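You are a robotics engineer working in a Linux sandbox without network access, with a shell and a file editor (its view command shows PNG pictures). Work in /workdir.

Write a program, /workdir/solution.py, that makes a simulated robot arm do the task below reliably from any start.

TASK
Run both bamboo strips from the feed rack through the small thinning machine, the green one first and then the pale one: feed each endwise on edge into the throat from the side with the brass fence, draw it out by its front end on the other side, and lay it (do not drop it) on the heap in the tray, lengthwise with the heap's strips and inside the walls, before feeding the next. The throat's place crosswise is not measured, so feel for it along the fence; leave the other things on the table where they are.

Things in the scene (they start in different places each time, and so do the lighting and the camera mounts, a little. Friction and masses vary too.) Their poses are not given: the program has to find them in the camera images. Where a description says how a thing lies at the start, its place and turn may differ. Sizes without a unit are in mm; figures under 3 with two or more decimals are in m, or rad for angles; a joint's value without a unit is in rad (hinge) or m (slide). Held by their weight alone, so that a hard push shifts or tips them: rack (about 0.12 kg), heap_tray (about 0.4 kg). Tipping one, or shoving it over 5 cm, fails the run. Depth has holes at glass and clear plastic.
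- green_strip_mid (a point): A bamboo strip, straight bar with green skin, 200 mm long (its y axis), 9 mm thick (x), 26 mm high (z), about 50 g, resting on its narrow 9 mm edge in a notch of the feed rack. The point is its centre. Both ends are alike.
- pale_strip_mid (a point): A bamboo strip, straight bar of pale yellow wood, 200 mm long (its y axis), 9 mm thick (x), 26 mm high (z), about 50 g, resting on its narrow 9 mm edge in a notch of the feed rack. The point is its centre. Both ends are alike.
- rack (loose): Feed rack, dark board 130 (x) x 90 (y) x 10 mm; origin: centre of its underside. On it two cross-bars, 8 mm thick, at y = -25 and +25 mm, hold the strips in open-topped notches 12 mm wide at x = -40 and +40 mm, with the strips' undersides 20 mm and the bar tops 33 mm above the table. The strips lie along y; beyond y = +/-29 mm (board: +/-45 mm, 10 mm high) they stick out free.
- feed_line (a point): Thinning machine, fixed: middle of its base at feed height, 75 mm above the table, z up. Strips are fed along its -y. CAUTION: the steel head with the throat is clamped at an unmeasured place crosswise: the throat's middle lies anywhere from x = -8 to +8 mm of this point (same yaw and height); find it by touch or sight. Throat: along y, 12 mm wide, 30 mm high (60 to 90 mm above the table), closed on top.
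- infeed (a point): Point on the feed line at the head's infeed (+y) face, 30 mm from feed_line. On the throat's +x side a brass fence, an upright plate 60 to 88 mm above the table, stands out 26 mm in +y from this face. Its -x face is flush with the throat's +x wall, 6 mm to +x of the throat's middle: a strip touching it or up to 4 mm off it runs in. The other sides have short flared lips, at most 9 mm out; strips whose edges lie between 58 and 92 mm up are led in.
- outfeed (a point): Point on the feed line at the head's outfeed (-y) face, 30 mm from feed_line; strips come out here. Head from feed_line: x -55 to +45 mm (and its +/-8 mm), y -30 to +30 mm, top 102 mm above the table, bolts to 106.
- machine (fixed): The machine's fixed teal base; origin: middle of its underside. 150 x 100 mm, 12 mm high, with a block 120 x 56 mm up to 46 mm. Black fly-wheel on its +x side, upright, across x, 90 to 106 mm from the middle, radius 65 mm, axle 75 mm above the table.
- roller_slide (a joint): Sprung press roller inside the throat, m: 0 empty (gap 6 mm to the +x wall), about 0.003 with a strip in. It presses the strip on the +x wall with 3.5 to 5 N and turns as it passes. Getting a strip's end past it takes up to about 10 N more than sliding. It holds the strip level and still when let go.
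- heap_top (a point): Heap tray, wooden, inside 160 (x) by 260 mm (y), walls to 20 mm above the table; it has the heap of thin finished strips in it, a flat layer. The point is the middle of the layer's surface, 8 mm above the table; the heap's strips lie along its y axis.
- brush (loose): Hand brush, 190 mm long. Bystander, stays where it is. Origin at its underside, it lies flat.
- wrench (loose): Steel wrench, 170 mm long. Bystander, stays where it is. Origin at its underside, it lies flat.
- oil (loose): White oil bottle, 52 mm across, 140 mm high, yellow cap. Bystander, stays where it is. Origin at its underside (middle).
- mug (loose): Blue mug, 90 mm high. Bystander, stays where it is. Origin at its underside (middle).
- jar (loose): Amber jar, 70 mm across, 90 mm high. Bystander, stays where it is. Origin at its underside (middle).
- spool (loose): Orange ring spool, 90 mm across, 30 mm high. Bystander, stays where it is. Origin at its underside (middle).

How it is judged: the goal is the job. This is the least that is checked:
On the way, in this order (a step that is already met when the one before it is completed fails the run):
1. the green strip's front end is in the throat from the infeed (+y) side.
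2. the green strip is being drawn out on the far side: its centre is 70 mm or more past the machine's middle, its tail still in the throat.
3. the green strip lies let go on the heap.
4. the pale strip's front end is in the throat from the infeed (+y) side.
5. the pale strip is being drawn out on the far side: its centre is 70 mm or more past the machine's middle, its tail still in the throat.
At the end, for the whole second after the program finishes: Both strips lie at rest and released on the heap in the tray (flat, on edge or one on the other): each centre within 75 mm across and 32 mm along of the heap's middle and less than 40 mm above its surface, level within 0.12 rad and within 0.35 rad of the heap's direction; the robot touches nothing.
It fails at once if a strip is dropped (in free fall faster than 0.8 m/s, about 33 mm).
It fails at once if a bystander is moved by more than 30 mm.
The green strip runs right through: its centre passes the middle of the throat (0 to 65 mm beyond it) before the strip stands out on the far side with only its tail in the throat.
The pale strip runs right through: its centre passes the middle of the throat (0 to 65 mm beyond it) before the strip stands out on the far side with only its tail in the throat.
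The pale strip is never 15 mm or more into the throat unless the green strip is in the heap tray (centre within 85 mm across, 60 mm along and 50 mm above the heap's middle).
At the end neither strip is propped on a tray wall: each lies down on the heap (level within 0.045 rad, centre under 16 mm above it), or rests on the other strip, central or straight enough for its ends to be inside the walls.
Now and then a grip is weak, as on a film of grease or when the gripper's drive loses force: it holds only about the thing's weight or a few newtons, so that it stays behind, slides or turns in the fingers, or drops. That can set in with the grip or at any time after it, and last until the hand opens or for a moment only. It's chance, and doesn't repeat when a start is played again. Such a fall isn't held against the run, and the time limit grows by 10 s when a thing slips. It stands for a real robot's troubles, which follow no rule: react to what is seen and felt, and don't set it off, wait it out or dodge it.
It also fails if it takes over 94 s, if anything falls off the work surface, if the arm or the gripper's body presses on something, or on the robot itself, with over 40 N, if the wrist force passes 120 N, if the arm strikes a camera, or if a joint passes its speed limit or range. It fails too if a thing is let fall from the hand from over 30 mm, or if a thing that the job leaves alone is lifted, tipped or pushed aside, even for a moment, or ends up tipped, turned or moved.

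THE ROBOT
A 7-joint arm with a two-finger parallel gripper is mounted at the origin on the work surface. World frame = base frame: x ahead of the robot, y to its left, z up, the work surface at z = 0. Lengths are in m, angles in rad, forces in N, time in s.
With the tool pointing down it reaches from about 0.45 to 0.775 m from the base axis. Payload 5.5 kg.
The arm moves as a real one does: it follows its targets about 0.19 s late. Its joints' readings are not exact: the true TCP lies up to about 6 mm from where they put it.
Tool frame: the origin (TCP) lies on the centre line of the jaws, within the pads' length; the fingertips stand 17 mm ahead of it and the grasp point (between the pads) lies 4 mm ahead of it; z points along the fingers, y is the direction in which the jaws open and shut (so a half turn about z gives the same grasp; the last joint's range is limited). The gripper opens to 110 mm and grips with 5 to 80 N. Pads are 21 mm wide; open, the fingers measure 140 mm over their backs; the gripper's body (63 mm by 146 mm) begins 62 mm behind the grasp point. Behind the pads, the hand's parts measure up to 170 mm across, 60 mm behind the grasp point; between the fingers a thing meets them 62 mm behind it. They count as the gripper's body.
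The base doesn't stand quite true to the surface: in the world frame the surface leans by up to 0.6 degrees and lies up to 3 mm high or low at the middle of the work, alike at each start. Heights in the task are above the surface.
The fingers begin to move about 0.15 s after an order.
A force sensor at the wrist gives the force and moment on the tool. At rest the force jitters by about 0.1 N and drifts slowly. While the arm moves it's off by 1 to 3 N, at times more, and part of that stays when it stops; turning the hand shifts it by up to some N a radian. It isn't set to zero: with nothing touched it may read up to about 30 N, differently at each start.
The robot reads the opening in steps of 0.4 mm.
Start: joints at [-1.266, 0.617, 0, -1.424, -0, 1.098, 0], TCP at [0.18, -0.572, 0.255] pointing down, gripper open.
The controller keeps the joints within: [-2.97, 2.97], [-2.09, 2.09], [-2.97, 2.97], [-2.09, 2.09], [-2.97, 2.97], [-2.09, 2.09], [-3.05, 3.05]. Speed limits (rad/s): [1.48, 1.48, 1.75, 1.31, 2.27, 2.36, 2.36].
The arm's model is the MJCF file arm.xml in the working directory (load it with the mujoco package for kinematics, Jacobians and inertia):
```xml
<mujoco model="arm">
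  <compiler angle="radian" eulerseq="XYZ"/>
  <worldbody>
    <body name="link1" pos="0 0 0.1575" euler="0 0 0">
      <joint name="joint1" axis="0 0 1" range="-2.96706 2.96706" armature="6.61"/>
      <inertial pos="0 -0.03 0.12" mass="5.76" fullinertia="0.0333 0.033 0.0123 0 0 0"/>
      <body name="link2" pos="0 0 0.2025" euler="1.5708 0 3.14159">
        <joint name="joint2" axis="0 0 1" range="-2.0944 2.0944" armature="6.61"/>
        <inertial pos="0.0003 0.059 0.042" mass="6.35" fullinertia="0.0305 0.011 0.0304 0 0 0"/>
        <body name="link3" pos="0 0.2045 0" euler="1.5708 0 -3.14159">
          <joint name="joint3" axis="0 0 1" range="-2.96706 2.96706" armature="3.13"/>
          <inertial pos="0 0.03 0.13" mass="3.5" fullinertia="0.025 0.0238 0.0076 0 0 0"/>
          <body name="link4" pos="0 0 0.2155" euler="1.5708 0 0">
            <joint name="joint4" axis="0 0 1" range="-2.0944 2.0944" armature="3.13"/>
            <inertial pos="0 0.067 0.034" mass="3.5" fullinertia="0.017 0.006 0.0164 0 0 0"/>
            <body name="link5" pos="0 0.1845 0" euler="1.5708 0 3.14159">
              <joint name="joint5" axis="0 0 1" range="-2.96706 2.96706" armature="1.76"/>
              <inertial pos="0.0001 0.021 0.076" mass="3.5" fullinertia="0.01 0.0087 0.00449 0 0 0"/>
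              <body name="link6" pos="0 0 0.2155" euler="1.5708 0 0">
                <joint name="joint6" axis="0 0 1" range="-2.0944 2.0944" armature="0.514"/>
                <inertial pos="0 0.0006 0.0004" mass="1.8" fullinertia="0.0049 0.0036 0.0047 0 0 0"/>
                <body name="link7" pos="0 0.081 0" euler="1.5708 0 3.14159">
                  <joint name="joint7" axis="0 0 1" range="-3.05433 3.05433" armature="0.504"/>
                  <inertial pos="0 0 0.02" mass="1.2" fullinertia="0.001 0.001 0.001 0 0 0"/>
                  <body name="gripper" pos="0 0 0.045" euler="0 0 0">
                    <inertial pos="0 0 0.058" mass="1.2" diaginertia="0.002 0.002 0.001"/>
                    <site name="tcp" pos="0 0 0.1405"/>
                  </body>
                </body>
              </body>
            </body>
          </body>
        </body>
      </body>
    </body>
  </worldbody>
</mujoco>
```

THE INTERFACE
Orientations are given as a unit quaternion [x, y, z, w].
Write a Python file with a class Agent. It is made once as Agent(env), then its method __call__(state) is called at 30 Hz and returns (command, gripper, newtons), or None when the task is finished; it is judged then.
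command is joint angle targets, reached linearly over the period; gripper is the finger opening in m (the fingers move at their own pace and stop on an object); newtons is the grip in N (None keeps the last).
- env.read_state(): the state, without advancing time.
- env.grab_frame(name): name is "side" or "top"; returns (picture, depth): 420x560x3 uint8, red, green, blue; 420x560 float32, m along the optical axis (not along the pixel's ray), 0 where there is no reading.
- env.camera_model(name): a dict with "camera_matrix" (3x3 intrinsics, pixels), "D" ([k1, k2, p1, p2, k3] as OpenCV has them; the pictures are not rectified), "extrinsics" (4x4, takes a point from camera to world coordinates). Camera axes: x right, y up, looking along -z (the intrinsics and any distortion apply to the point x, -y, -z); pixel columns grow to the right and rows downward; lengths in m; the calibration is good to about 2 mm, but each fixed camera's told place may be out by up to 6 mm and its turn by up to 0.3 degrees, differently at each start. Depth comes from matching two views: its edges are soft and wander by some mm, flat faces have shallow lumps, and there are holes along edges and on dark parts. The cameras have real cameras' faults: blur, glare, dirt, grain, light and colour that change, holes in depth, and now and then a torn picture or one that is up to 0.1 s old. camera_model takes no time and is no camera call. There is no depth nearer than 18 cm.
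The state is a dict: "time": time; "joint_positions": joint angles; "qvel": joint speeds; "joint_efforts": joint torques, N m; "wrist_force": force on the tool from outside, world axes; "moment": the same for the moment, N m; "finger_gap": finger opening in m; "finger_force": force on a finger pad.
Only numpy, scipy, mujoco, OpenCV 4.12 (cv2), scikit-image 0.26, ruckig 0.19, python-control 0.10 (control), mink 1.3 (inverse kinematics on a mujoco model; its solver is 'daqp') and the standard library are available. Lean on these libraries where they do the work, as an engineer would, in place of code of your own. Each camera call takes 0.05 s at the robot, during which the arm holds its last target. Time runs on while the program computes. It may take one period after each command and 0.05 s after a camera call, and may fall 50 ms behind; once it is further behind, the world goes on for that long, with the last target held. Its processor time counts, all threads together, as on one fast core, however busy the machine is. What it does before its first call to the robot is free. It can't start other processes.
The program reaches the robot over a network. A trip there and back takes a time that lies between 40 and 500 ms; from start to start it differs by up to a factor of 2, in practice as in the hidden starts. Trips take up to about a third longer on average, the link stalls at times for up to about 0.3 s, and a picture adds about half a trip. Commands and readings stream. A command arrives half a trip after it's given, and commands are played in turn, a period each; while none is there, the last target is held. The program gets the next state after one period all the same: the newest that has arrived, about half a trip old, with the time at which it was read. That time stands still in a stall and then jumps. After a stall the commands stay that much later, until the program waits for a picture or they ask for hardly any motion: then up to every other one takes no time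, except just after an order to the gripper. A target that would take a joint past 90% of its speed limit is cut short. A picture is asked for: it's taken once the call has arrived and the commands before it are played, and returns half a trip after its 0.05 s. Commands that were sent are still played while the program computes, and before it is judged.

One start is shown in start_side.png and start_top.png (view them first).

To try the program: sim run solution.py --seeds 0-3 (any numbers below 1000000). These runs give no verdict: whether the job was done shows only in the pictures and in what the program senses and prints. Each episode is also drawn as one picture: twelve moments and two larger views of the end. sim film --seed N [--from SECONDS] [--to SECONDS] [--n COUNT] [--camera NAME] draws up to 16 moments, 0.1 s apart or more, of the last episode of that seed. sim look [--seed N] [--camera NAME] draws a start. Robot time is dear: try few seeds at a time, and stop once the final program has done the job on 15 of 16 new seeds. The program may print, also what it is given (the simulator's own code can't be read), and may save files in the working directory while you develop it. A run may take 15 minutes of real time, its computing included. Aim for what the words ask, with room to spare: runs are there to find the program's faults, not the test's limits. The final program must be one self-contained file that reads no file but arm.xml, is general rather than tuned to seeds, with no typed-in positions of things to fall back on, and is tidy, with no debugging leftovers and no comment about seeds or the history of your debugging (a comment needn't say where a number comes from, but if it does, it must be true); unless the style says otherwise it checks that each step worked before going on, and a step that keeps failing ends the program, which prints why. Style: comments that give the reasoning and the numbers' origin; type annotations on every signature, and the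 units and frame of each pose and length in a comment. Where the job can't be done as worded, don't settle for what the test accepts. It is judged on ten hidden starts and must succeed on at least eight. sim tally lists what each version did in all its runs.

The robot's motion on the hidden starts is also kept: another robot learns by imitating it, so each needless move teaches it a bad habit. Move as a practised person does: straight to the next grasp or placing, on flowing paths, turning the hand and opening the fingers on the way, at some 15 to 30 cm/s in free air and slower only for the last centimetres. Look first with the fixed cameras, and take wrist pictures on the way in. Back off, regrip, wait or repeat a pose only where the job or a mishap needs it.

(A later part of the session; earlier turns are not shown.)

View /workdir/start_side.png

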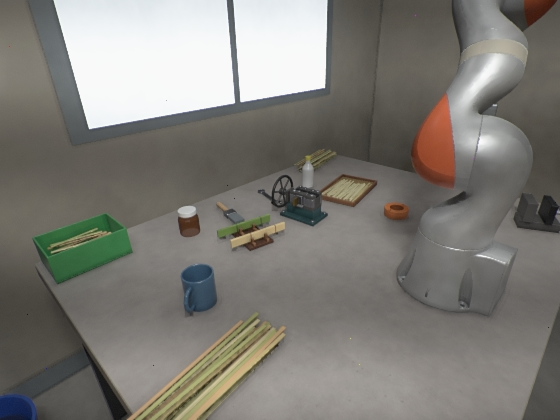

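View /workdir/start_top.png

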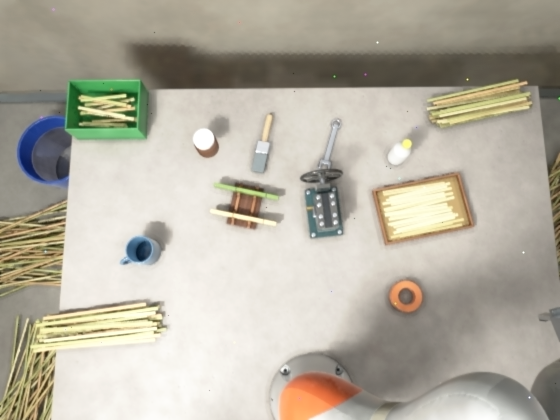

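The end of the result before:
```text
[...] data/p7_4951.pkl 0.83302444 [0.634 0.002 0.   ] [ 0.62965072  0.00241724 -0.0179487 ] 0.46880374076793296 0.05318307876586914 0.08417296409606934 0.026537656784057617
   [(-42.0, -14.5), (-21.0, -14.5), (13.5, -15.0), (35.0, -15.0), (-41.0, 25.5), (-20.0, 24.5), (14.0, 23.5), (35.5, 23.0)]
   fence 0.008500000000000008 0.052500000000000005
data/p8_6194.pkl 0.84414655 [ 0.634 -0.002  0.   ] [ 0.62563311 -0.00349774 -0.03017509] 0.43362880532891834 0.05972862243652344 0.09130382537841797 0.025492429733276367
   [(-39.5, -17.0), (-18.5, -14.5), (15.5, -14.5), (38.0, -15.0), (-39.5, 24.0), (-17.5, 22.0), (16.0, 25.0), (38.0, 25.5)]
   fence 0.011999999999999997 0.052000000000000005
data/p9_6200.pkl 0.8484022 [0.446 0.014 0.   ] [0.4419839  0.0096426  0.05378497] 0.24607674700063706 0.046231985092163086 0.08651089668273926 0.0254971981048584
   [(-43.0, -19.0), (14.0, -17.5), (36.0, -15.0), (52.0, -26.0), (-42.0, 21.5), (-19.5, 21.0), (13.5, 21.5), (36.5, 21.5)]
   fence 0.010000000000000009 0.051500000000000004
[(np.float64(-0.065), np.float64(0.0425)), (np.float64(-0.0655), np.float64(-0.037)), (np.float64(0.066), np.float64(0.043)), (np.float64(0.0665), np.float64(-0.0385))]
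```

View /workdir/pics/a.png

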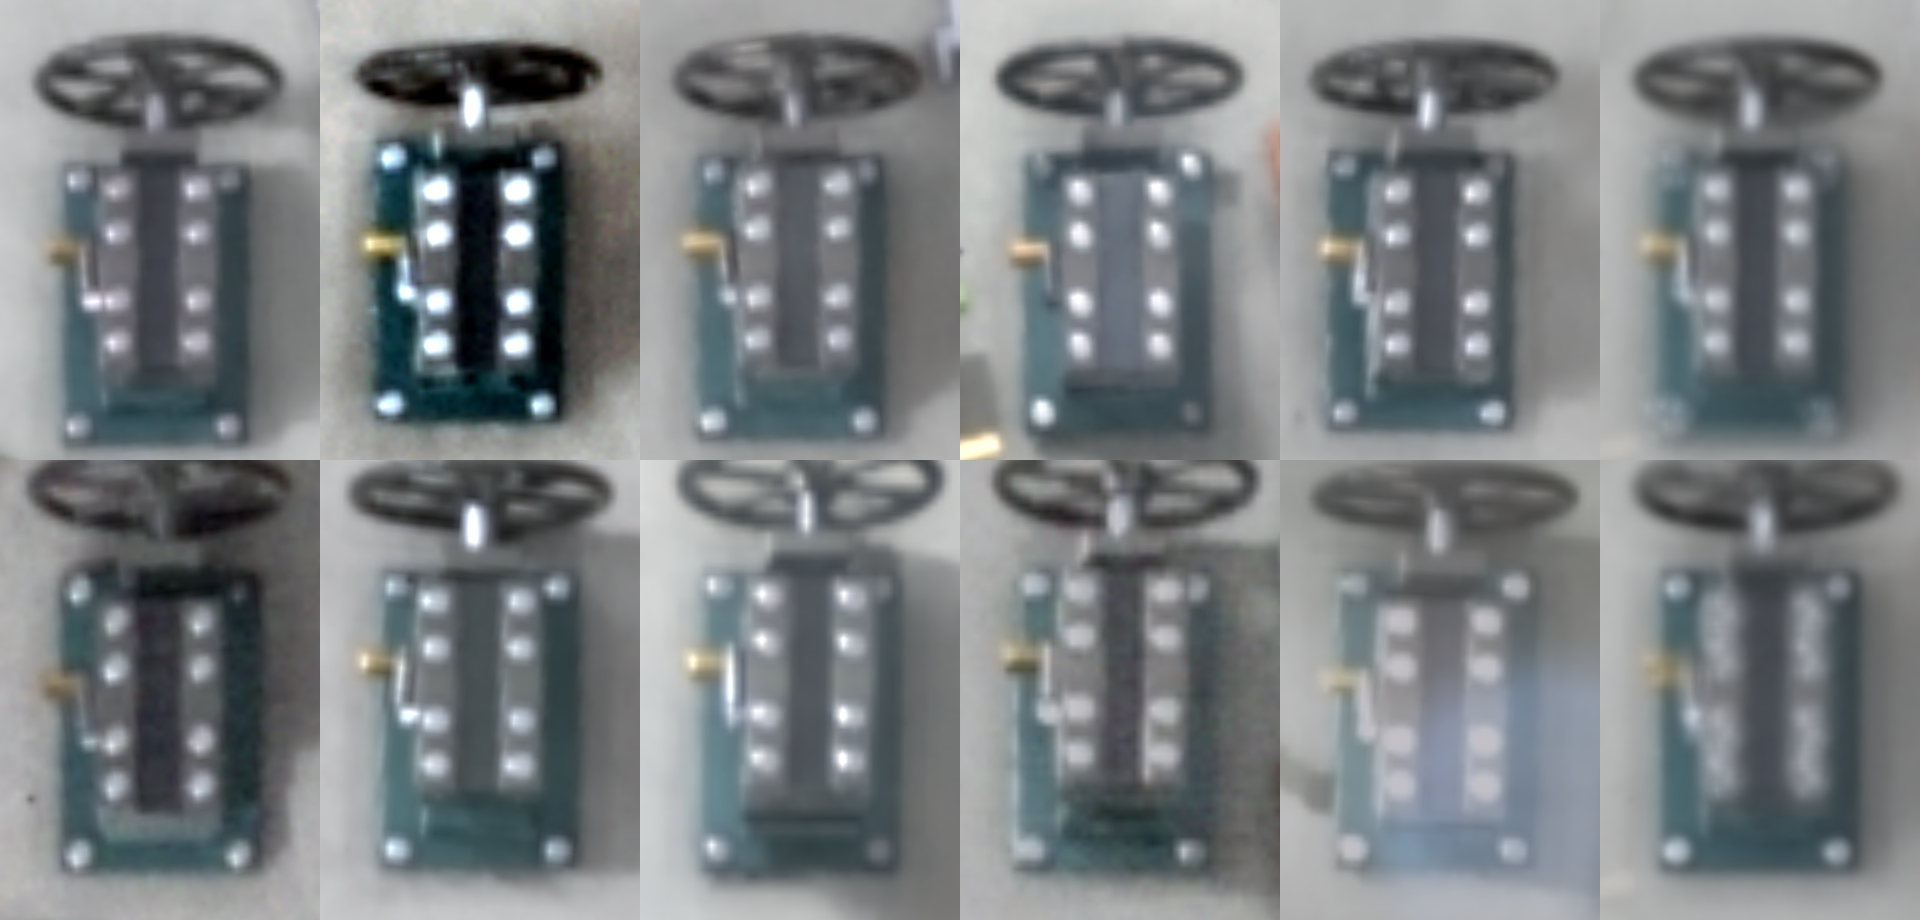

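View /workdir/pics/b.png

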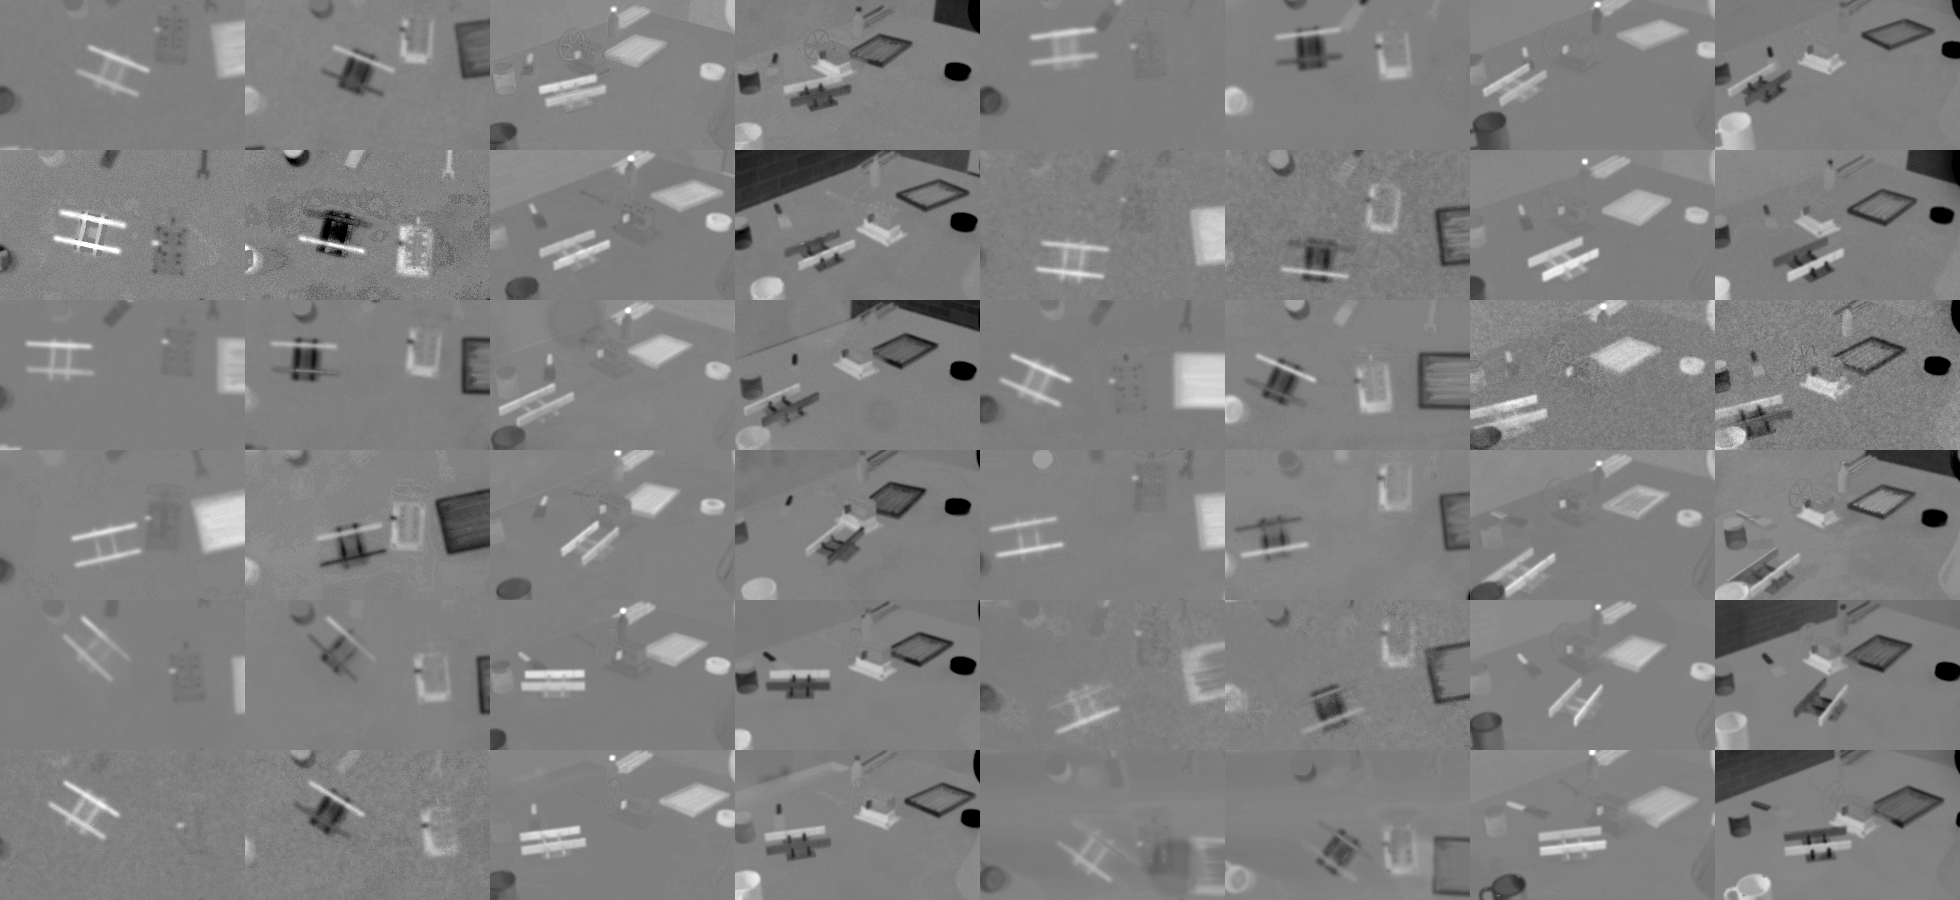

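```bash
cd /workdir; cat > dev/p1_vision.py <<'E'
"""Run two bamboo strips through the thinning machine and lay them on the heap.

Units are m, rad, N and s. Unless a comment says otherwise, places are in the
SURFACE frame: the world frame tipped so that z = 0 is the work surface.

A pose is the vector [x, y, z, yaw, pitch]: a turn about z, then one about the
thing's own x. Its +y axis runs along a strip from the front end to the tail,
as on the machine, and its x axis lies across the strip, as the jaws do. The
hand's pose is that of its grasp point; a strip's pose is that of its centre.
"""
from __future__ import annotations

from dataclasses import dataclass
from pathlib import Path
from typing import Any, Callable, Generator, Sequence

import cv2
import mink
import mujoco
import numpy as np
from scipy.ndimage import uniform_filter1d
from scipy.optimize import differential_evolution
from scipy.spatial.transform import Rotation

Array = np.ndarray
Frame = tuple[Array, Array]  # picture, and depth in m

cv2.setNumThreads(1)  # the time of all threads counts, so more of them only add overhead

# The surface's lean and height are alike at each start. These are the means of many
# plane fits to both cameras' depth; they take a point from surface to world frame.
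SURFACE_TURN = Rotation.from_euler("xy", [-0.54, 0.26], degrees=True).as_matrix()
SURFACE_ORIGIN = np.array([0.0, 0.0, 0.0008])

# Sizes from the task's description, m.
STRIP_HALF = np.array([0.0045, 0.100, 0.013])  # on edge, in its own frame
FLAT_HALF = STRIP_HALF[::-1]                   # the same strip lying on its face
RACK_Z = 0.033      # centre of a strip in the rack
FEED_Z = 0.075      # middle of the throat
HEAP_Z = 0.008      # surface of the heap
HEAD_Y = 0.030      # the head's faces, machine frame
FENCE_TIP_Y = 0.056
HEAD_TOP_Z = 0.106  # with its bolts
WHEEL_TOP_Z = 0.140
FENCE_PLAY = 0.0015  # each side of a 9 mm strip in the middle of the 12 mm throat

# Bolt heads, measured in rectified top pictures; m, machine frame. The head's bolts
# are given from the throat's middle, as they shift with it.
HEAD_BOLTS = np.array([[x, y, 0.105] for x in (-0.0433, -0.022, 0.012, 0.0337) for y in (-0.02, 0.02)])
BASE_BOLTS = np.array([[x, y, 0.014] for x in (-0.0655, 0.0655) for y in (-0.04, 0.04)])

# Plan-view grid for the coarse searches: all that the arm can reach in front of it, m.
CELL = 0.004
GRID = np.stack(np.meshgrid(np.arange(0.2, 0.95, CELL), np.arange(-0.7, 0.7, CELL), indexing="ij"), -1)


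class Failure(Exception):
    """A step that could not be made to work; its text says why."""


# ---------------------------------------------------------------- geometry

def pose_of(x: float, y: float, z: float, yaw: float = 0.0, pitch: float = 0.0) -> Array:
    return np.array([x, y, z, yaw, pitch])


def turn_of(pose: Array) -> Array:
    """Rotation matrices (..., 3, 3) of poses (..., 5)."""
    cy, sy, cp, sp = np.cos(pose[..., 3]), np.sin(pose[..., 3]), np.cos(pose[..., 4]), np.sin(pose[..., 4])
    rows = [cy, -sy * cp, sy * sp, sy, cy * cp, -cy * sp, 0 * cy, sp, cp]
    return np.stack(rows, -1).reshape(pose.shape[:-1] + (3, 3))


def to_surface(poses: Array, points: Array) -> Array:
    """Points (..., 3), m in a thing's frame, placed at each of the poses (n, 5)."""
    placed = points.reshape(-1, 3) @ turn_of(poses).transpose(0, 2, 1) + poses[:, None, :3]
    return placed.reshape((-1,) + points.shape)


def shifted(pose: Array, x: float = 0.0, y: float = 0.0, z: float = 0.0) -> Array:
    """The pose moved along its own axes, m."""
    return np.r_[pose[:3] + turn_of(pose) @ [x, y, z], pose[3:]]


def raised(pose: Array, z: float) -> Array:
    """The pose at height z (m) above the surface."""
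    return np.r_[pose[:2], z, pose[3:]]


def within(frame: Array, point: Array) -> Array:
    """A point's (or pose's) place in the given pose's frame, m."""
    return (point[..., :3] - frame[:3]) @ turn_of(frame)


def nearest_yaw(yaw: float, reference: float) -> float:
    """Strips, tray and jaws are alike after half a turn: the equal yaw nearest the reference."""
    return reference + (yaw - reference + np.pi / 2) % np.pi - np.pi / 2


# ---------------------------------------------------------------- cameras

class Camera:
    """A fixed camera's geometry, in the surface frame with OpenCV's camera axes."""

    def __init__(self, name: str, model: dict[str, Array]) -> None:
        self.name, self.matrix, self.distortion = name, model["camera_matrix"], model["D"]
        self.turn = SURFACE_TURN.T @ model["extrinsics"][:3, :3] @ np.diag([1.0, -1.0, -1.0])
        self.place = SURFACE_TURN.T @ (model["extrinsics"][:3, 3] - SURFACE_ORIGIN)  # m
        pixels = np.mgrid[:420, :560][::-1].reshape(2, -1).T.astype(float)
        rays = cv2.undistortPoints(pixels[:, None], self.matrix, self.distortion).reshape(420, 560, 2)
        self.rays = np.dstack([rays, np.ones((420, 560))])
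        self.floor = 0.0  # height at which the depth pictures show the surface, m

    def cloud(self, depth: Array, step: int = 1) -> Array:
        """Points (m) of every step-th pixel."""
        return (self.rays[::step, ::step] * depth[::step, ::step, None]) @ self.turn.T + self.place

    def level(self, depth: Array) -> None:
        """Turn the camera until it sees the surface level: 0.3 degrees of error would be 7 mm."""
        points = self.cloud(depth, 3)
        points = points[(abs(points - [0.55, 0.0, 0.0]) < [0.35, 0.55, 0.03]).all(-1)]
        terms = np.c_[points[:, :2] - self.place[:2], np.ones(len(points))]
        bare = np.ones(len(points), bool)
        for _ in range(5):  # each round sheds more of the things that lie on the surface
            plane = np.linalg.lstsq(terms[bare], points[bare, 2], rcond=None)[0]
            misfit = points[:, 2] - terms @ plane
            bare = abs(misfit) < 2.3 * misfit[bare].std()
        self.turn = Rotation.from_rotvec([-plane[1], plane[0], 0.0]).as_matrix() @ self.turn
        # The height left over is the mount's error and the depth's own: half goes to each.
        self.floor = plane[2] / 2
        self.place = self.place - [0.0, 0.0, self.floor]

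    def project(self, points: Array) -> Array:
        """Pixels (..., 2) of points (..., 3). cv2.projectPoints is slower: it adds Jacobians."""
        seen = (points - self.place) @ self.turn
        x, y = seen[..., 0] / seen[..., 2], seen[..., 1] / seen[..., 2]
        k1, k2, p1, p2, k3 = self.distortion
        r2 = x * x + y * y
        radial = 1 + r2 * (k1 + r2 * (k2 + r2 * k3))
        bent = np.stack([x * radial + 2 * p1 * x * y + p2 * (r2 + 2 * x * x),
                         y * radial + 2 * p2 * x * y + p1 * (r2 + 2 * y * y)], -1)
        return bent * self.matrix.diagonal()[:2] + self.matrix[:2, 2]


def sample(image: Array, pixels: Array) -> Array:
    """The image's values at pixels (n, ..., 2), interpolated."""
    where = pixels.reshape(len(pixels), -1, 2).astype(np.float32)
    values = cv2.remap(image, where, None, cv2.INTER_LINEAR, borderMode=cv2.BORDER_REPLICATE)
    return values.reshape(pixels.shape[:-1])


class View:
    """One look through a camera, as images that hardly depend on the lighting."""

    def __init__(self, camera: Camera, frames: Sequence[Frame]) -> None:
        self.camera = camera
        depths = np.array([depth for _, depth in frames])
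        depth = depths.sum(0) / np.maximum((depths > 0).sum(0), 1)
        known = depth > 0
        height = depth * (camera.rays @ camera.turn[2]) + camera.place[2] - camera.floor
        height = np.where(known, height, 0.0).astype(np.float32)
        near = cv2.GaussianBlur(known.astype(np.float32), (0, 0), 1.2)
        filled = cv2.GaussianBlur(height, (0, 0), 1.2) / np.maximum(near, 1e-3)
        self.height = np.where(known, height, filled)  # m above the surface
        pictures = [picture for picture, _ in frames]
        picture = np.median(pictures, 0) if len(frames) > 1 else pictures[0]
        # The bare surface is grey: dividing by its colour undoes exposure and tint.
        bare = (known & (abs(height) < 0.005))[::4, ::4]
        balanced = picture / np.maximum(np.median(picture[::4, ::4][bare], 0), 1.0)
        red, green, blue = cv2.split(balanced.astype(np.float32))
        self.grey = (red + green + blue) / 3
        self.yellow = green - blue  # high on both strips, nil on the surface, shadows and steel
        self.green = green - red    # high on the green strip and the teal base, low on wood

    def at(self, image: Array, points: Array) -> Array:
        return sample(image, self.camera.project(points))

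    def plan(self, image: Array, z: float) -> Array:
        """The image on GRID, true to place for things at height z (m)."""
        return self.at(image, np.dstack([GRID, np.full(GRID.shape[:2], z)]))

    def contrast(self, image: Array, edges: Array, inside: Array) -> tuple[Array, Array]:
        """Mean step of the image, inside less outside, over each edge, and its length in pixels.

        edges (n, k, 2, 3) are the ends of k edges in n trial poses and inside (n, 3) is
        a point within the outline, m. Averaging along an edge keeps grain out.
        """
        ends = self.camera.project(edges)
        start, along = ends[:, :, 0], ends[:, :, 1] - ends[:, :, 0]
        length = np.linalg.norm(along, axis=-1)
        inward = along[..., ::-1] * [1.0, -1.0] / length[..., None]
        inward *= np.sign((inward * (self.camera.project(inside)[:, None] - start)).sum(-1))[..., None]
        pixels = start[:, :, None] + along[:, :, None] * np.linspace(0.1, 0.9, 6)[:, None]
        step = sample(image, pixels + inward[:, :, None]) - sample(image, pixels - inward[:, :, None])
        return step.mean(-1), length


# ---------------------------------------------------------------- finding things

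def best_match(evidence: Array, shape: Callable[[Array, Array], tuple[Array, Array]],
               radius: float, yaws: Array) -> tuple[Array, float]:
    """Where on GRID a shape stands out most from its surround: its pose (z = 0) and that margin.

    shape(x, y) gives the masks of both for points (m) in the thing's frame, out to radius.
    """
    cells = int(radius / CELL)
    u, v = np.mgrid[-cells:cells + 1, -cells:cells + 1] * CELL
    pose, best = np.zeros(5), -np.inf
    for yaw in yaws:
        body, surround = shape(np.cos(yaw) * u + np.sin(yaw) * v, np.cos(yaw) * v - np.sin(yaw) * u)
        kernel = (body / body.sum() - surround / surround.sum()).astype(np.float32)
        response = cv2.filter2D(evidence, -1, kernel, borderType=cv2.BORDER_CONSTANT)
        _, score, _, (column, row) = cv2.minMaxLoc(response)
        if score > best:
            pose, best = pose_of(*GRID[row, column], 0.0, yaw), score
    return pose, best


def maximise(score: Callable[[Array], Array], span: Sequence[float], rounds: int = 30) -> tuple[Array, float]:
    """The offsets within +/- span that score best. score takes a batch (n, len(span))."""
    found = differential_evolution(
        lambda batch: -score(batch.T), [(-s, s) for s in span], x0=np.zeros(len(span)), maxiter=rounds,
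        popsize=12, recombination=0.9, tol=0, polish=False, vectorized=True, updating="deferred", rng=0)
    return found.x, -found.fun


def nudged(pose: Array, axes: Sequence[int], offsets: Array) -> Array:
    """Poses (n, 5): the pose with offsets (n, len(axes)) added along and about its own axes."""
    change = np.zeros((len(offsets), 5))
    change[:, axes] = offsets
    change[:, :3] = change[:, :3] @ turn_of(pose).T
    return pose + change


def outline(half_x: float, half_y: float, z: float) -> Array:
    """The edges (4, 2, 3) of a level rectangle, m."""
    corners = np.array([[1, 1], [-1, 1], [-1, -1], [1, -1]]) * [half_x, half_y]
    corners = np.c_[corners, np.full(4, z)]
    return np.stack([corners, np.roll(corners, -1, 0)], 1)


def find_throat(top: View) -> Array:
    """The pose of the throat's middle, with the machine's axes."""
    def shape(x: Array, y: Array) -> tuple[Array, Array]:  # head and fly-wheel, less the axle between
        tall = (abs(x + 0.005) < 0.05) & (abs(y) < HEAD_Y) | (abs(x - 0.098) < 0.01) & (abs(y) < 0.055)
        axle = (abs(x - 0.05) < 0.05) & (abs(y) < HEAD_Y)
        return tall, (abs(x - 0.02) < 0.12) & (abs(y) < 0.085) & ~tall & ~axle

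    evidence = top.plan(np.clip((top.height - 0.05) / 0.04, 0, 1), 0.1)
    rough, margin = best_match(evidence, shape, 0.165, np.radians(np.arange(-180, 180, 10)))
    if margin < 0.5:  # a clear view gives over 0.8
        raise Failure("the machine is not in view")
    spots = cv2.GaussianBlur(top.grey, (0, 0), 0.8) - cv2.GaussianBlur(top.grey, (0, 0), 2.2)
    angles = np.linspace(0, 2 * np.pi, 40, endpoint=False)
    rim = np.c_[np.full(40, 0.098), 0.061 * np.cos(angles), FEED_Z + 0.061 * np.sin(angles)]
    base = outline(0.075, 0.05, 0.012)[:3]  # the head hides the fourth edge

    def score(offsets: Array) -> Array:  # x, y and yaw of the base; x of the head on it
        poses = nudged(rough, [0, 1, 3], offsets[:, :3])
        heads = to_surface(poses, HEAD_BOLTS) + (offsets[:, 3:] * turn_of(poses)[:, :, 0])[:, None]
        teal, _ = top.contrast(top.green, to_surface(poses, base), poses[:, :3])
        return (top.at(spots, heads).mean(1) + 0.5 * top.at(spots, to_surface(poses, BASE_BOLTS)).mean(1)
                - top.at(spots, to_surface(poses, rim)).mean(1) + teal.mean(1))

    offsets, _ = maximise(score, [0.012, 0.012, 0.17, 0.009], rounds=70)
    return shifted(nudged(rough, [0, 1, 3], offsets[None, :3])[0], x=offsets[3], z=FEED_Z)


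def find_heap(top: View, yaw: float) -> Array:
    """The pose of the middle of the heap's surface, with its yaw nearest the given one."""
    def shape(x: Array, y: Array) -> tuple[Array, Array]:
        tray = (abs(x) < 0.086) & (abs(y) < 0.136)
        return tray, (abs(x) < 0.11) & (abs(y) < 0.16) & ~tray

    evidence = np.clip(top.height / HEAP_Z, -1, 1.5) * (top.height < 0.03) + np.clip(top.yellow / 0.15, 0, 1)
    rough, margin = best_match(top.plan(evidence, HEAP_Z), shape, 0.2, np.radians(np.arange(-90, 90, 6)))
    if margin < 0.7:  # a clear view gives over 1.3
        raise Failure("the heap tray is not in view")
    walls = outline(0.083, 0.133, 0.018)  # along the middle of their tops, which are red-brown
    points = walls[:, :1] + (walls[:, 1:] - walls[:, :1]) * np.linspace(0, 1, 12)[:, None]
    offsets, _ = maximise(lambda o: -top.at(top.green, to_surface(nudged(rough, [0, 1, 3], o), points)).mean((1, 2)),
                          [0.015, 0.015, 0.12])
    x, y, _, found_yaw, _ = nudged(rough, [0, 1, 3], offsets[None])[0]
    return pose_of(x, y, HEAP_Z, nearest_yaw(found_yaw, yaw))


def silhouette(camera: Camera, pose: Array, half: Array) -> Array:
    """The edges (k, 2, 3) that bound a box in the camera's picture; m, in the box's frame."""
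    eye = within(pose, camera.place)
    edges = []
    for axis in range(3):
        a, b = (axis + 1) % 3, (axis + 2) % 3
        for sign_a, sign_b in ((1, 1), (1, -1), (-1, 1), (-1, -1)):
            if (sign_a * eye[a] > half[a]) != (sign_b * eye[b] > half[b]):  # just one of its faces shows
                cuts = np.zeros((5 if axis == 1 else 2, 3))  # long edges count in four parts
                cuts[:, axis], cuts[:, a], cuts[:, b] = np.linspace(-1, 1, len(cuts)), sign_a, sign_b
                edges += zip(cuts[:-1] * half, cuts[1:] * half)
    return np.array(edges)


def strip_score(view: View, image: Array, poses: Array, edges: Array) -> Array:
    """How well a strip's silhouette fits at each pose: about its mean contrast in the image."""
    step, length = view.contrast(image, to_surface(poses, edges), poses[:, :3])
    weight = np.sqrt(length)  # so that the short ends have a say too
    return (step * weight).sum(1) / weight.sum(1)


def fit_strip(views: Sequence[View], guess: Array, span: Sequence[float],
              half: Array = STRIP_HALF) -> tuple[Array, float]:
    """The strip's pose within span (m and rad, along and about its own axes) of a guess, and its contrast."""
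    axes = np.flatnonzero(span)
    outlines = [silhouette(view.camera, guess, half) for view in views]

    def score(offsets: Array) -> Array:
        poses = nudged(guess, axes, offsets)
        return np.mean([strip_score(v, v.yellow, poses, e) for v, e in zip(views, outlines)], 0)

    offsets, contrast = maximise(score, np.array(span)[axes])
    return nudged(guess, axes, offsets[None])[0], contrast


def greenness(view: View, strip: Array) -> float:
    """Above zero along the green strip, below it along the pale one."""
    spine = np.c_[np.zeros(20), np.linspace(-0.09, 0.09, 20), np.full(20, 0.005)]
    return float(np.median(view.at(view.green, to_surface(strip[None], spine))))


def find_racked_strips(top: View, yaw: float) -> dict[str, Array]:
    """Both strips' poses in the rack by colour, with their yaw nearest the given one."""
    def shape(x: Array, y: Array) -> tuple[Array, Array]:  # two ridges 80 mm apart
        off = abs(abs(x) - 0.04)
        return (off < 0.005) & (abs(y) < 0.1), (off > 0.012) & (off < 0.024) & (abs(y) < 0.1)

    evidence = np.clip(top.height / 0.03, 0, 1) + np.clip(top.yellow / 0.3, 0, 1)
    rack, margin = best_match(top.plan(evidence, 0.04), shape, 0.125, np.radians(np.arange(-90, 90, 3)))
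    if margin < 0.4:
        raise Failure("the strips are not in view in the rack")
    rack[3] = nearest_yaw(rack[3], yaw)
    strips = [fit_strip([top], shifted(rack, x=x, z=RACK_Z), [0.006, 0.025, 0, 0.07, 0])[0] for x in (-0.04, 0.04)]
    pale, green = sorted(strips, key=lambda strip: greenness(top, strip))
    return {"green": green, "pale": pale}


def align_side(side: View, strips: Sequence[Array]) -> None:
    """Shift the side camera across its line of sight until it agrees with the top one on the strips."""
    across = side.camera.turn[:, :2].T
    outlines = [silhouette(side.camera, strip, STRIP_HALF) for strip in strips]

    def score(offsets: Array) -> Array:
        shift = np.pad(offsets @ across, ((0, 0), (0, 2)))
        return sum(strip_score(side, side.yellow, s + shift, e) for s, e in zip(strips, outlines))

    side.camera.place = side.camera.place - maximise(score, [0.016, 0.012])[0] @ across
E
cat > dev/t1.py <<'E'
import sys,pickle,glob,time;sys.path.insert(0,"dev")
from p1_vision import *
import p1_vision as M
np.set_printoptions(precision=4,suppress=True,linewidth=200)
bm=M.best_match
def bm2(*a):
    r=bm(*a);print("m%.2f"%r[1],end=" ");return r
M.best_match=bm2
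def draw(im,cam,pose,E,k=3,col=(0,0,255)):
    for a,b in (cam.project(to_surface(pose[None],E)[0])+.5)*k-.5: cv2.line(im,tuple((a*8).astype(int)),tuple((b*8).astype(int)),col,1,cv2.LINE_AA,3)
if __name__=="__main__":
  O=[];O2=[]
  for f in sorted(glob.glob("data/p*.pkl")):
    d=pickle.load(open(f,"rb"));c=Camera("top",d["top_m"]);s=Camera("side",d["side_m"]);t=time.time()
    c.level(d["top"][0][1]);s.level(d["side"][0][1]);V=View(c,d["top"]);S=View(s,d["side"][:1])
    th=find_throat(V);hp=find_heap(V,th[3]);st=find_racked_strips(V,th[3]);p0=s.place.copy();align_side(S,list(st.values()))
    print(f,"%.2fs"%(time.time()-t),th,hp[[0,1,3]],"side",(s.place-p0)@s.turn*1e3)
    one=np.array([find_throat(View(c,[x]))-th for x in d["top"]]);print("\n   single: dyaw deg",np.degrees(one[:,3]),"dx",one[:,0]*1e3,"strips",within(st["green"],st["pale"]),np.degrees(st["green"][3]-st["pale"][3]),[round(greenness(V,x),2) for x in st.values()])
    for x in st.values():
        t=time.time();p,k=fit_strip([V,S],x,[.008,.03,.015,0,.15]);print("      ",within(x,p)*1e3,np.degrees(p[4]),k,time.time()-t)
    im=cv2.resize(np.clip(d["top"][0][0][...,::-1]*(150/np.median(d["top"][0][0])),0,255).astype(np.uint8),None,fx=3,fy=3,interpolation=cv2.INTER_CUBIC)
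    draw(im,c,th,outline(.006,.056,.013));draw(im,c,hp,outline(.08,.13,.012))
    for n,x in st.items():draw(im,c,x,silhouette(c,x,STRIP_HALF),col=(0,0,255) if n=="green" else (255,0,0))
    O.append(cv2.resize(im[420:900,380:1540],None,fx=.57,fy=.57,interpolation=cv2.INTER_AREA))
    im=cv2.resize(d["side"][0][0][...,::-1],None,fx=3,fy=3,interpolation=cv2.INTER_CUBIC)
    for n,x in st.items():draw(im,s,x,silhouette(s,x,STRIP_HALF))
    O2.append(im[570:900,480:976])
  cv2.imwrite("pics/a.png",np.vstack([np.hstack(O[i:i+3]) for i in range(0,12,3)]));cv2.imwrite("pics/b.png",np.vstack([np.hstack(O2[i:i+4]) for i in range(0,12,4)]))
E
OMP_NUM_THREADS=1 python dev/t1.py
```

View /workdir/pics/a.png

View /workdir/pics/b.png

```text
m0.82 m1.76 m1.32 data/p0_926.pkl 0.55s [ 0.6131  0.0325  0.075  -0.0685  0.    ] [ 0.5962 -0.233   0.1526] side [ 0.973  -2.2313  0.    ]
m0.81 m0.80 m0.82 
   single: dyaw deg [0.0029 0.     0.0002] dx [-0.0071 -0.0004 -0.0051] strips [-0.0811  0.003   0.    ] -0.40327649774838503 [0.13, -0.11]
       [ 0.2317 -0.7072 -0.7628] -0.08462279177069677 0.15601658750266234 0.028375625610351562
       [-0.2368  0.113   1.9521] 0.4764312719368988 0.08427002922829682 0.02853083610534668
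m0.88 m1.68 m1.50 data/p10_6191.pkl 0.54s [ 0.4428 -0.0008  0.075  -0.0645  0.    ] [ 0.4699 -0.393  -0.1997] side [-5.6742 -0.556   0.    ]
m0.88 m0.86 m0.83 
   single: dyaw deg [ 0.2876 -0.2125  0.194 ] dx [ 0.1222 -0.0368  0.1267] strips [ 0.0803 -0.0006  0.    ] -0.2903072674476254 [0.26, -0.14]
       [-0.0339 -0.0988  0.2097] -0.2112897476202218 0.23446997746743947 0.02875041961669922
       [ 0.4846  0.8284 -0.7162] 0.2972961656124204 0.1596010945018555 0.02897930145263672
m0.85 m1.67 m1.27 data/p11_6196.pkl 0.52s [ 0.5732 -0.0287  0.075  -0.0912  0.    ] [ 0.5303 -0.2858  0.0012] side [ 5.506  -1.6803 -0.    ]
m0.82 m0.84 m0.84 
   single: dyaw deg [-0.1999 -0.1324  0.0058] dx [-0.0658 -0.0243  0.0331] strips [-0.0809 -0.0094  0.    ] 0.5367550180600102 [0.12, -0.03]
       [ 0.2472 -0.1728 -0.6706] 0.01356084754990354 0.14202375978976506 0.029425859451293945
       [0.1108 0.8746 0.5113] -0.2008479031877045 0.08796687580333187 0.029056072235107422
m0.84 m1.61 m1.45 data/p1_925.pkl 0.54s [ 0.5127  0.0365  0.075  -0.0898  0.    ] [ 0.5312 -0.1993  0.1825] side [-1.2888  3.7243  0.    ]
m0.83 m0.83 m0.85 
   single: dyaw deg [ 0.0713 -0.0696 -0.0038] dx [0.1449 0.0663 0.003 ] strips [-0.08    0.0053  0.    ] -0.34972863540535887 [0.13, -0.17]
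       [ 0.0824 -0.1827 -0.5784] 0.513405800389085 0.16534602211242494 0.028903484344482422
       [0.1059 0.2881 0.5629] 0.7548484584130577 0.1191730623937123 0.027788162231445312
m0.86 m1.64 m1.11 data/p2_920.pkl 0.54s [ 0.5132 -0.0454  0.075   0.0734  0.    ] [ 0.4918 -0.3213  0.0428] side [-4.1541 -2.4083 -0.    ]
m0.85 m0.86 m0.85 
   single: dyaw deg [0.1475 0.0688 0.1485] dx [-0.0581 -0.0532 -0.0305] strips [-0.0803  0.0014  0.    ] 0.808158684040891 [0.06, -0.08]
       [0.0098 0.4828 0.1437] -0.14613804142269274 0.143804703735969 0.028811931610107422
       [ 0.1869 -1.5205  0.0853] -0.1427951570859242 0.09678338163578033 0.02894878387451172
m0.86 m1.56 m1.42 data/p3_924.pkl 0.52s [ 0.5054 -0.0658  0.075   0.1018  0.    ] [ 0.4117 -0.3781 -0.0645] side [ 0.2836 -3.39    0.    ]
m0.85 m0.86 m0.84 
   single: dyaw deg [ 0.0639  0.0214 -0.0111] dx [0.0318 0.0084 0.0098] strips [-0.0807  0.0001  0.    ] -0.12624669089097354 [0.18, -0.09]
       [ 0.059   0.1264 -0.5833] 0.03253144339815211 0.18067150694142714 0.028179407119750977
       [ 0.0732 -0.0236  0.0319] -0.027722500972962114 0.13689616353206072 0.027829885482788086
m0.84 m1.75 m1.31 data/p4_4954.pkl 0.52s [0.5815 0.0399 0.075  0.112  0.    ] [ 0.5104 -0.3598 -0.1852] side [6.1875 0.7092 0.    ]
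m0.82 m0.83 m0.83 
   single: dyaw deg [-0.0037  0.0246  0.0346] dx [-0.0399 -0.1642 -0.0671] strips [-0.0808  0.0052  0.    ] 0.4170367354637374 [0.13, -0.1]
       [-0.0979 -0.6104 -0.1762] -0.005627736229930069 0.13971572838746044 0.028810977935791016
       [0.0908 0.8473 0.7123] 0.19720899504415948 0.08987026462923373 0.028979778289794922
m0.81 m1.63 m1.41 data/p5_4953.pkl 0.53s [ 0.5698  0.0475  0.075  -0.1174  0.    ] [ 0.4996 -0.2574  0.1097] side [-1.5316  2.0324  0.    ]
m0.79 m0.78 m0.83 
   single: dyaw deg [ 0.1077 -0.0262  0.1051] dx [-0.0413  0.0003 -0.0414] strips [ 0.0804 -0.006   0.    ] -0.8424347221501358 [0.16, -0.08]
       [0.0029 0.3083 0.1835] 0.6529870076664664 0.17005999678789696 0.02976822853088379
       [-0.0379 -0.1849 -0.6816] 0.35354569486418885 0.13577609097019458 0.02917647361755371
m0.86 m1.78 m1.40 data/p6_4952.pkl 0.54s [0.4862 0.0909 0.075  0.0929 0.    ] [ 0.5047 -0.184  -0.0134] side [-0.7998  1.7187  0.    ]
m0.85 m0.86 m0.84 
   single: dyaw deg [0.067  0.0419 0.0498] dx [-0.0462  0.0065  0.0028] strips [-0.0806 -0.0032  0.    ] -0.16317069823606764 [0.17, -0.06]
       [ 0.0276 -0.6296 -0.4142] 0.006285217107182793 0.16168765184289008 0.030039310455322266
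       [-0.1644  0.3866  0.8107] 0.22508986363145944 0.09874058608208236 0.02960824966430664
m0.83 m1.67 m1.41 data/p7_4951.pkl 0.57s [ 0.6301  0.0065  0.075  -0.0486  0.    ] [ 0.5237 -0.2743  0.0674] side [-2.6329  0.5938  0.    ]
m0.84 m0.82 m0.79 
   single: dyaw deg [0.0022 0.004  0.2393] dx [ 0.0004 -0.0007  0.0892] strips [0.0804 0.0087 0.    ] -0.22985402247818695 [0.15, -0.1]
       [-0.045  -0.1829  0.1499] 0.06548058891342987 0.1562571938906394 0.03020787239074707
       [ 0.277  -0.8467 -2.4312] -0.08114506813509927 0.09679981663157713 0.029600858688354492
m0.83 m1.27 m1.01 data/p8_6194.pkl 0.55s [ 0.6298  0.0007  0.075  -0.0531  0.    ] [ 0.8427 -0.5364  0.1503] side [-0.8843  1.838   0.    ]
m0.83 m0.81 m0.83 
   single: dyaw deg [-0.0071 -0.0058 -0.007 ] dx [-0.0011 -0.0007 -0.0033] strips [0.0742 0.0017 0.    ] 0.6544574990345323 [0.06, -0.04]
       [ 0.2894 -0.7611 -5.3154] -0.36760758836001006 0.1268189649098099 0.029341459274291992
       [-0.42    3.4474  3.5795] 0.4619724858010432 0.07730962323174435 0.029561281204223633
m0.84 m1.19 m0.84 data/p9_6200.pkl 0.55s [0.444  0.013  0.075  0.0417 0.    ] [ 0.8386 -0.5364  0.1818] side [3.2266 5.2872 0.    ]
m0.84 m0.81 m0.81 
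   single: dyaw deg [-0.19    0.0087  0.1271] dx [ 0.0213 -0.0651 -0.1296] strips [0.0718 0.0021 0.    ] 1.821407140035871 [0.01, -0.04]
       [ 0.3395  1.4823 -1.3093] 0.2540927609584362 0.11695287042746424 0.0349879264831543
       [-0.7904 -1.6992  3.3933] -1.8020179811547608 0.06535836000902612 0.03346061706542969
```

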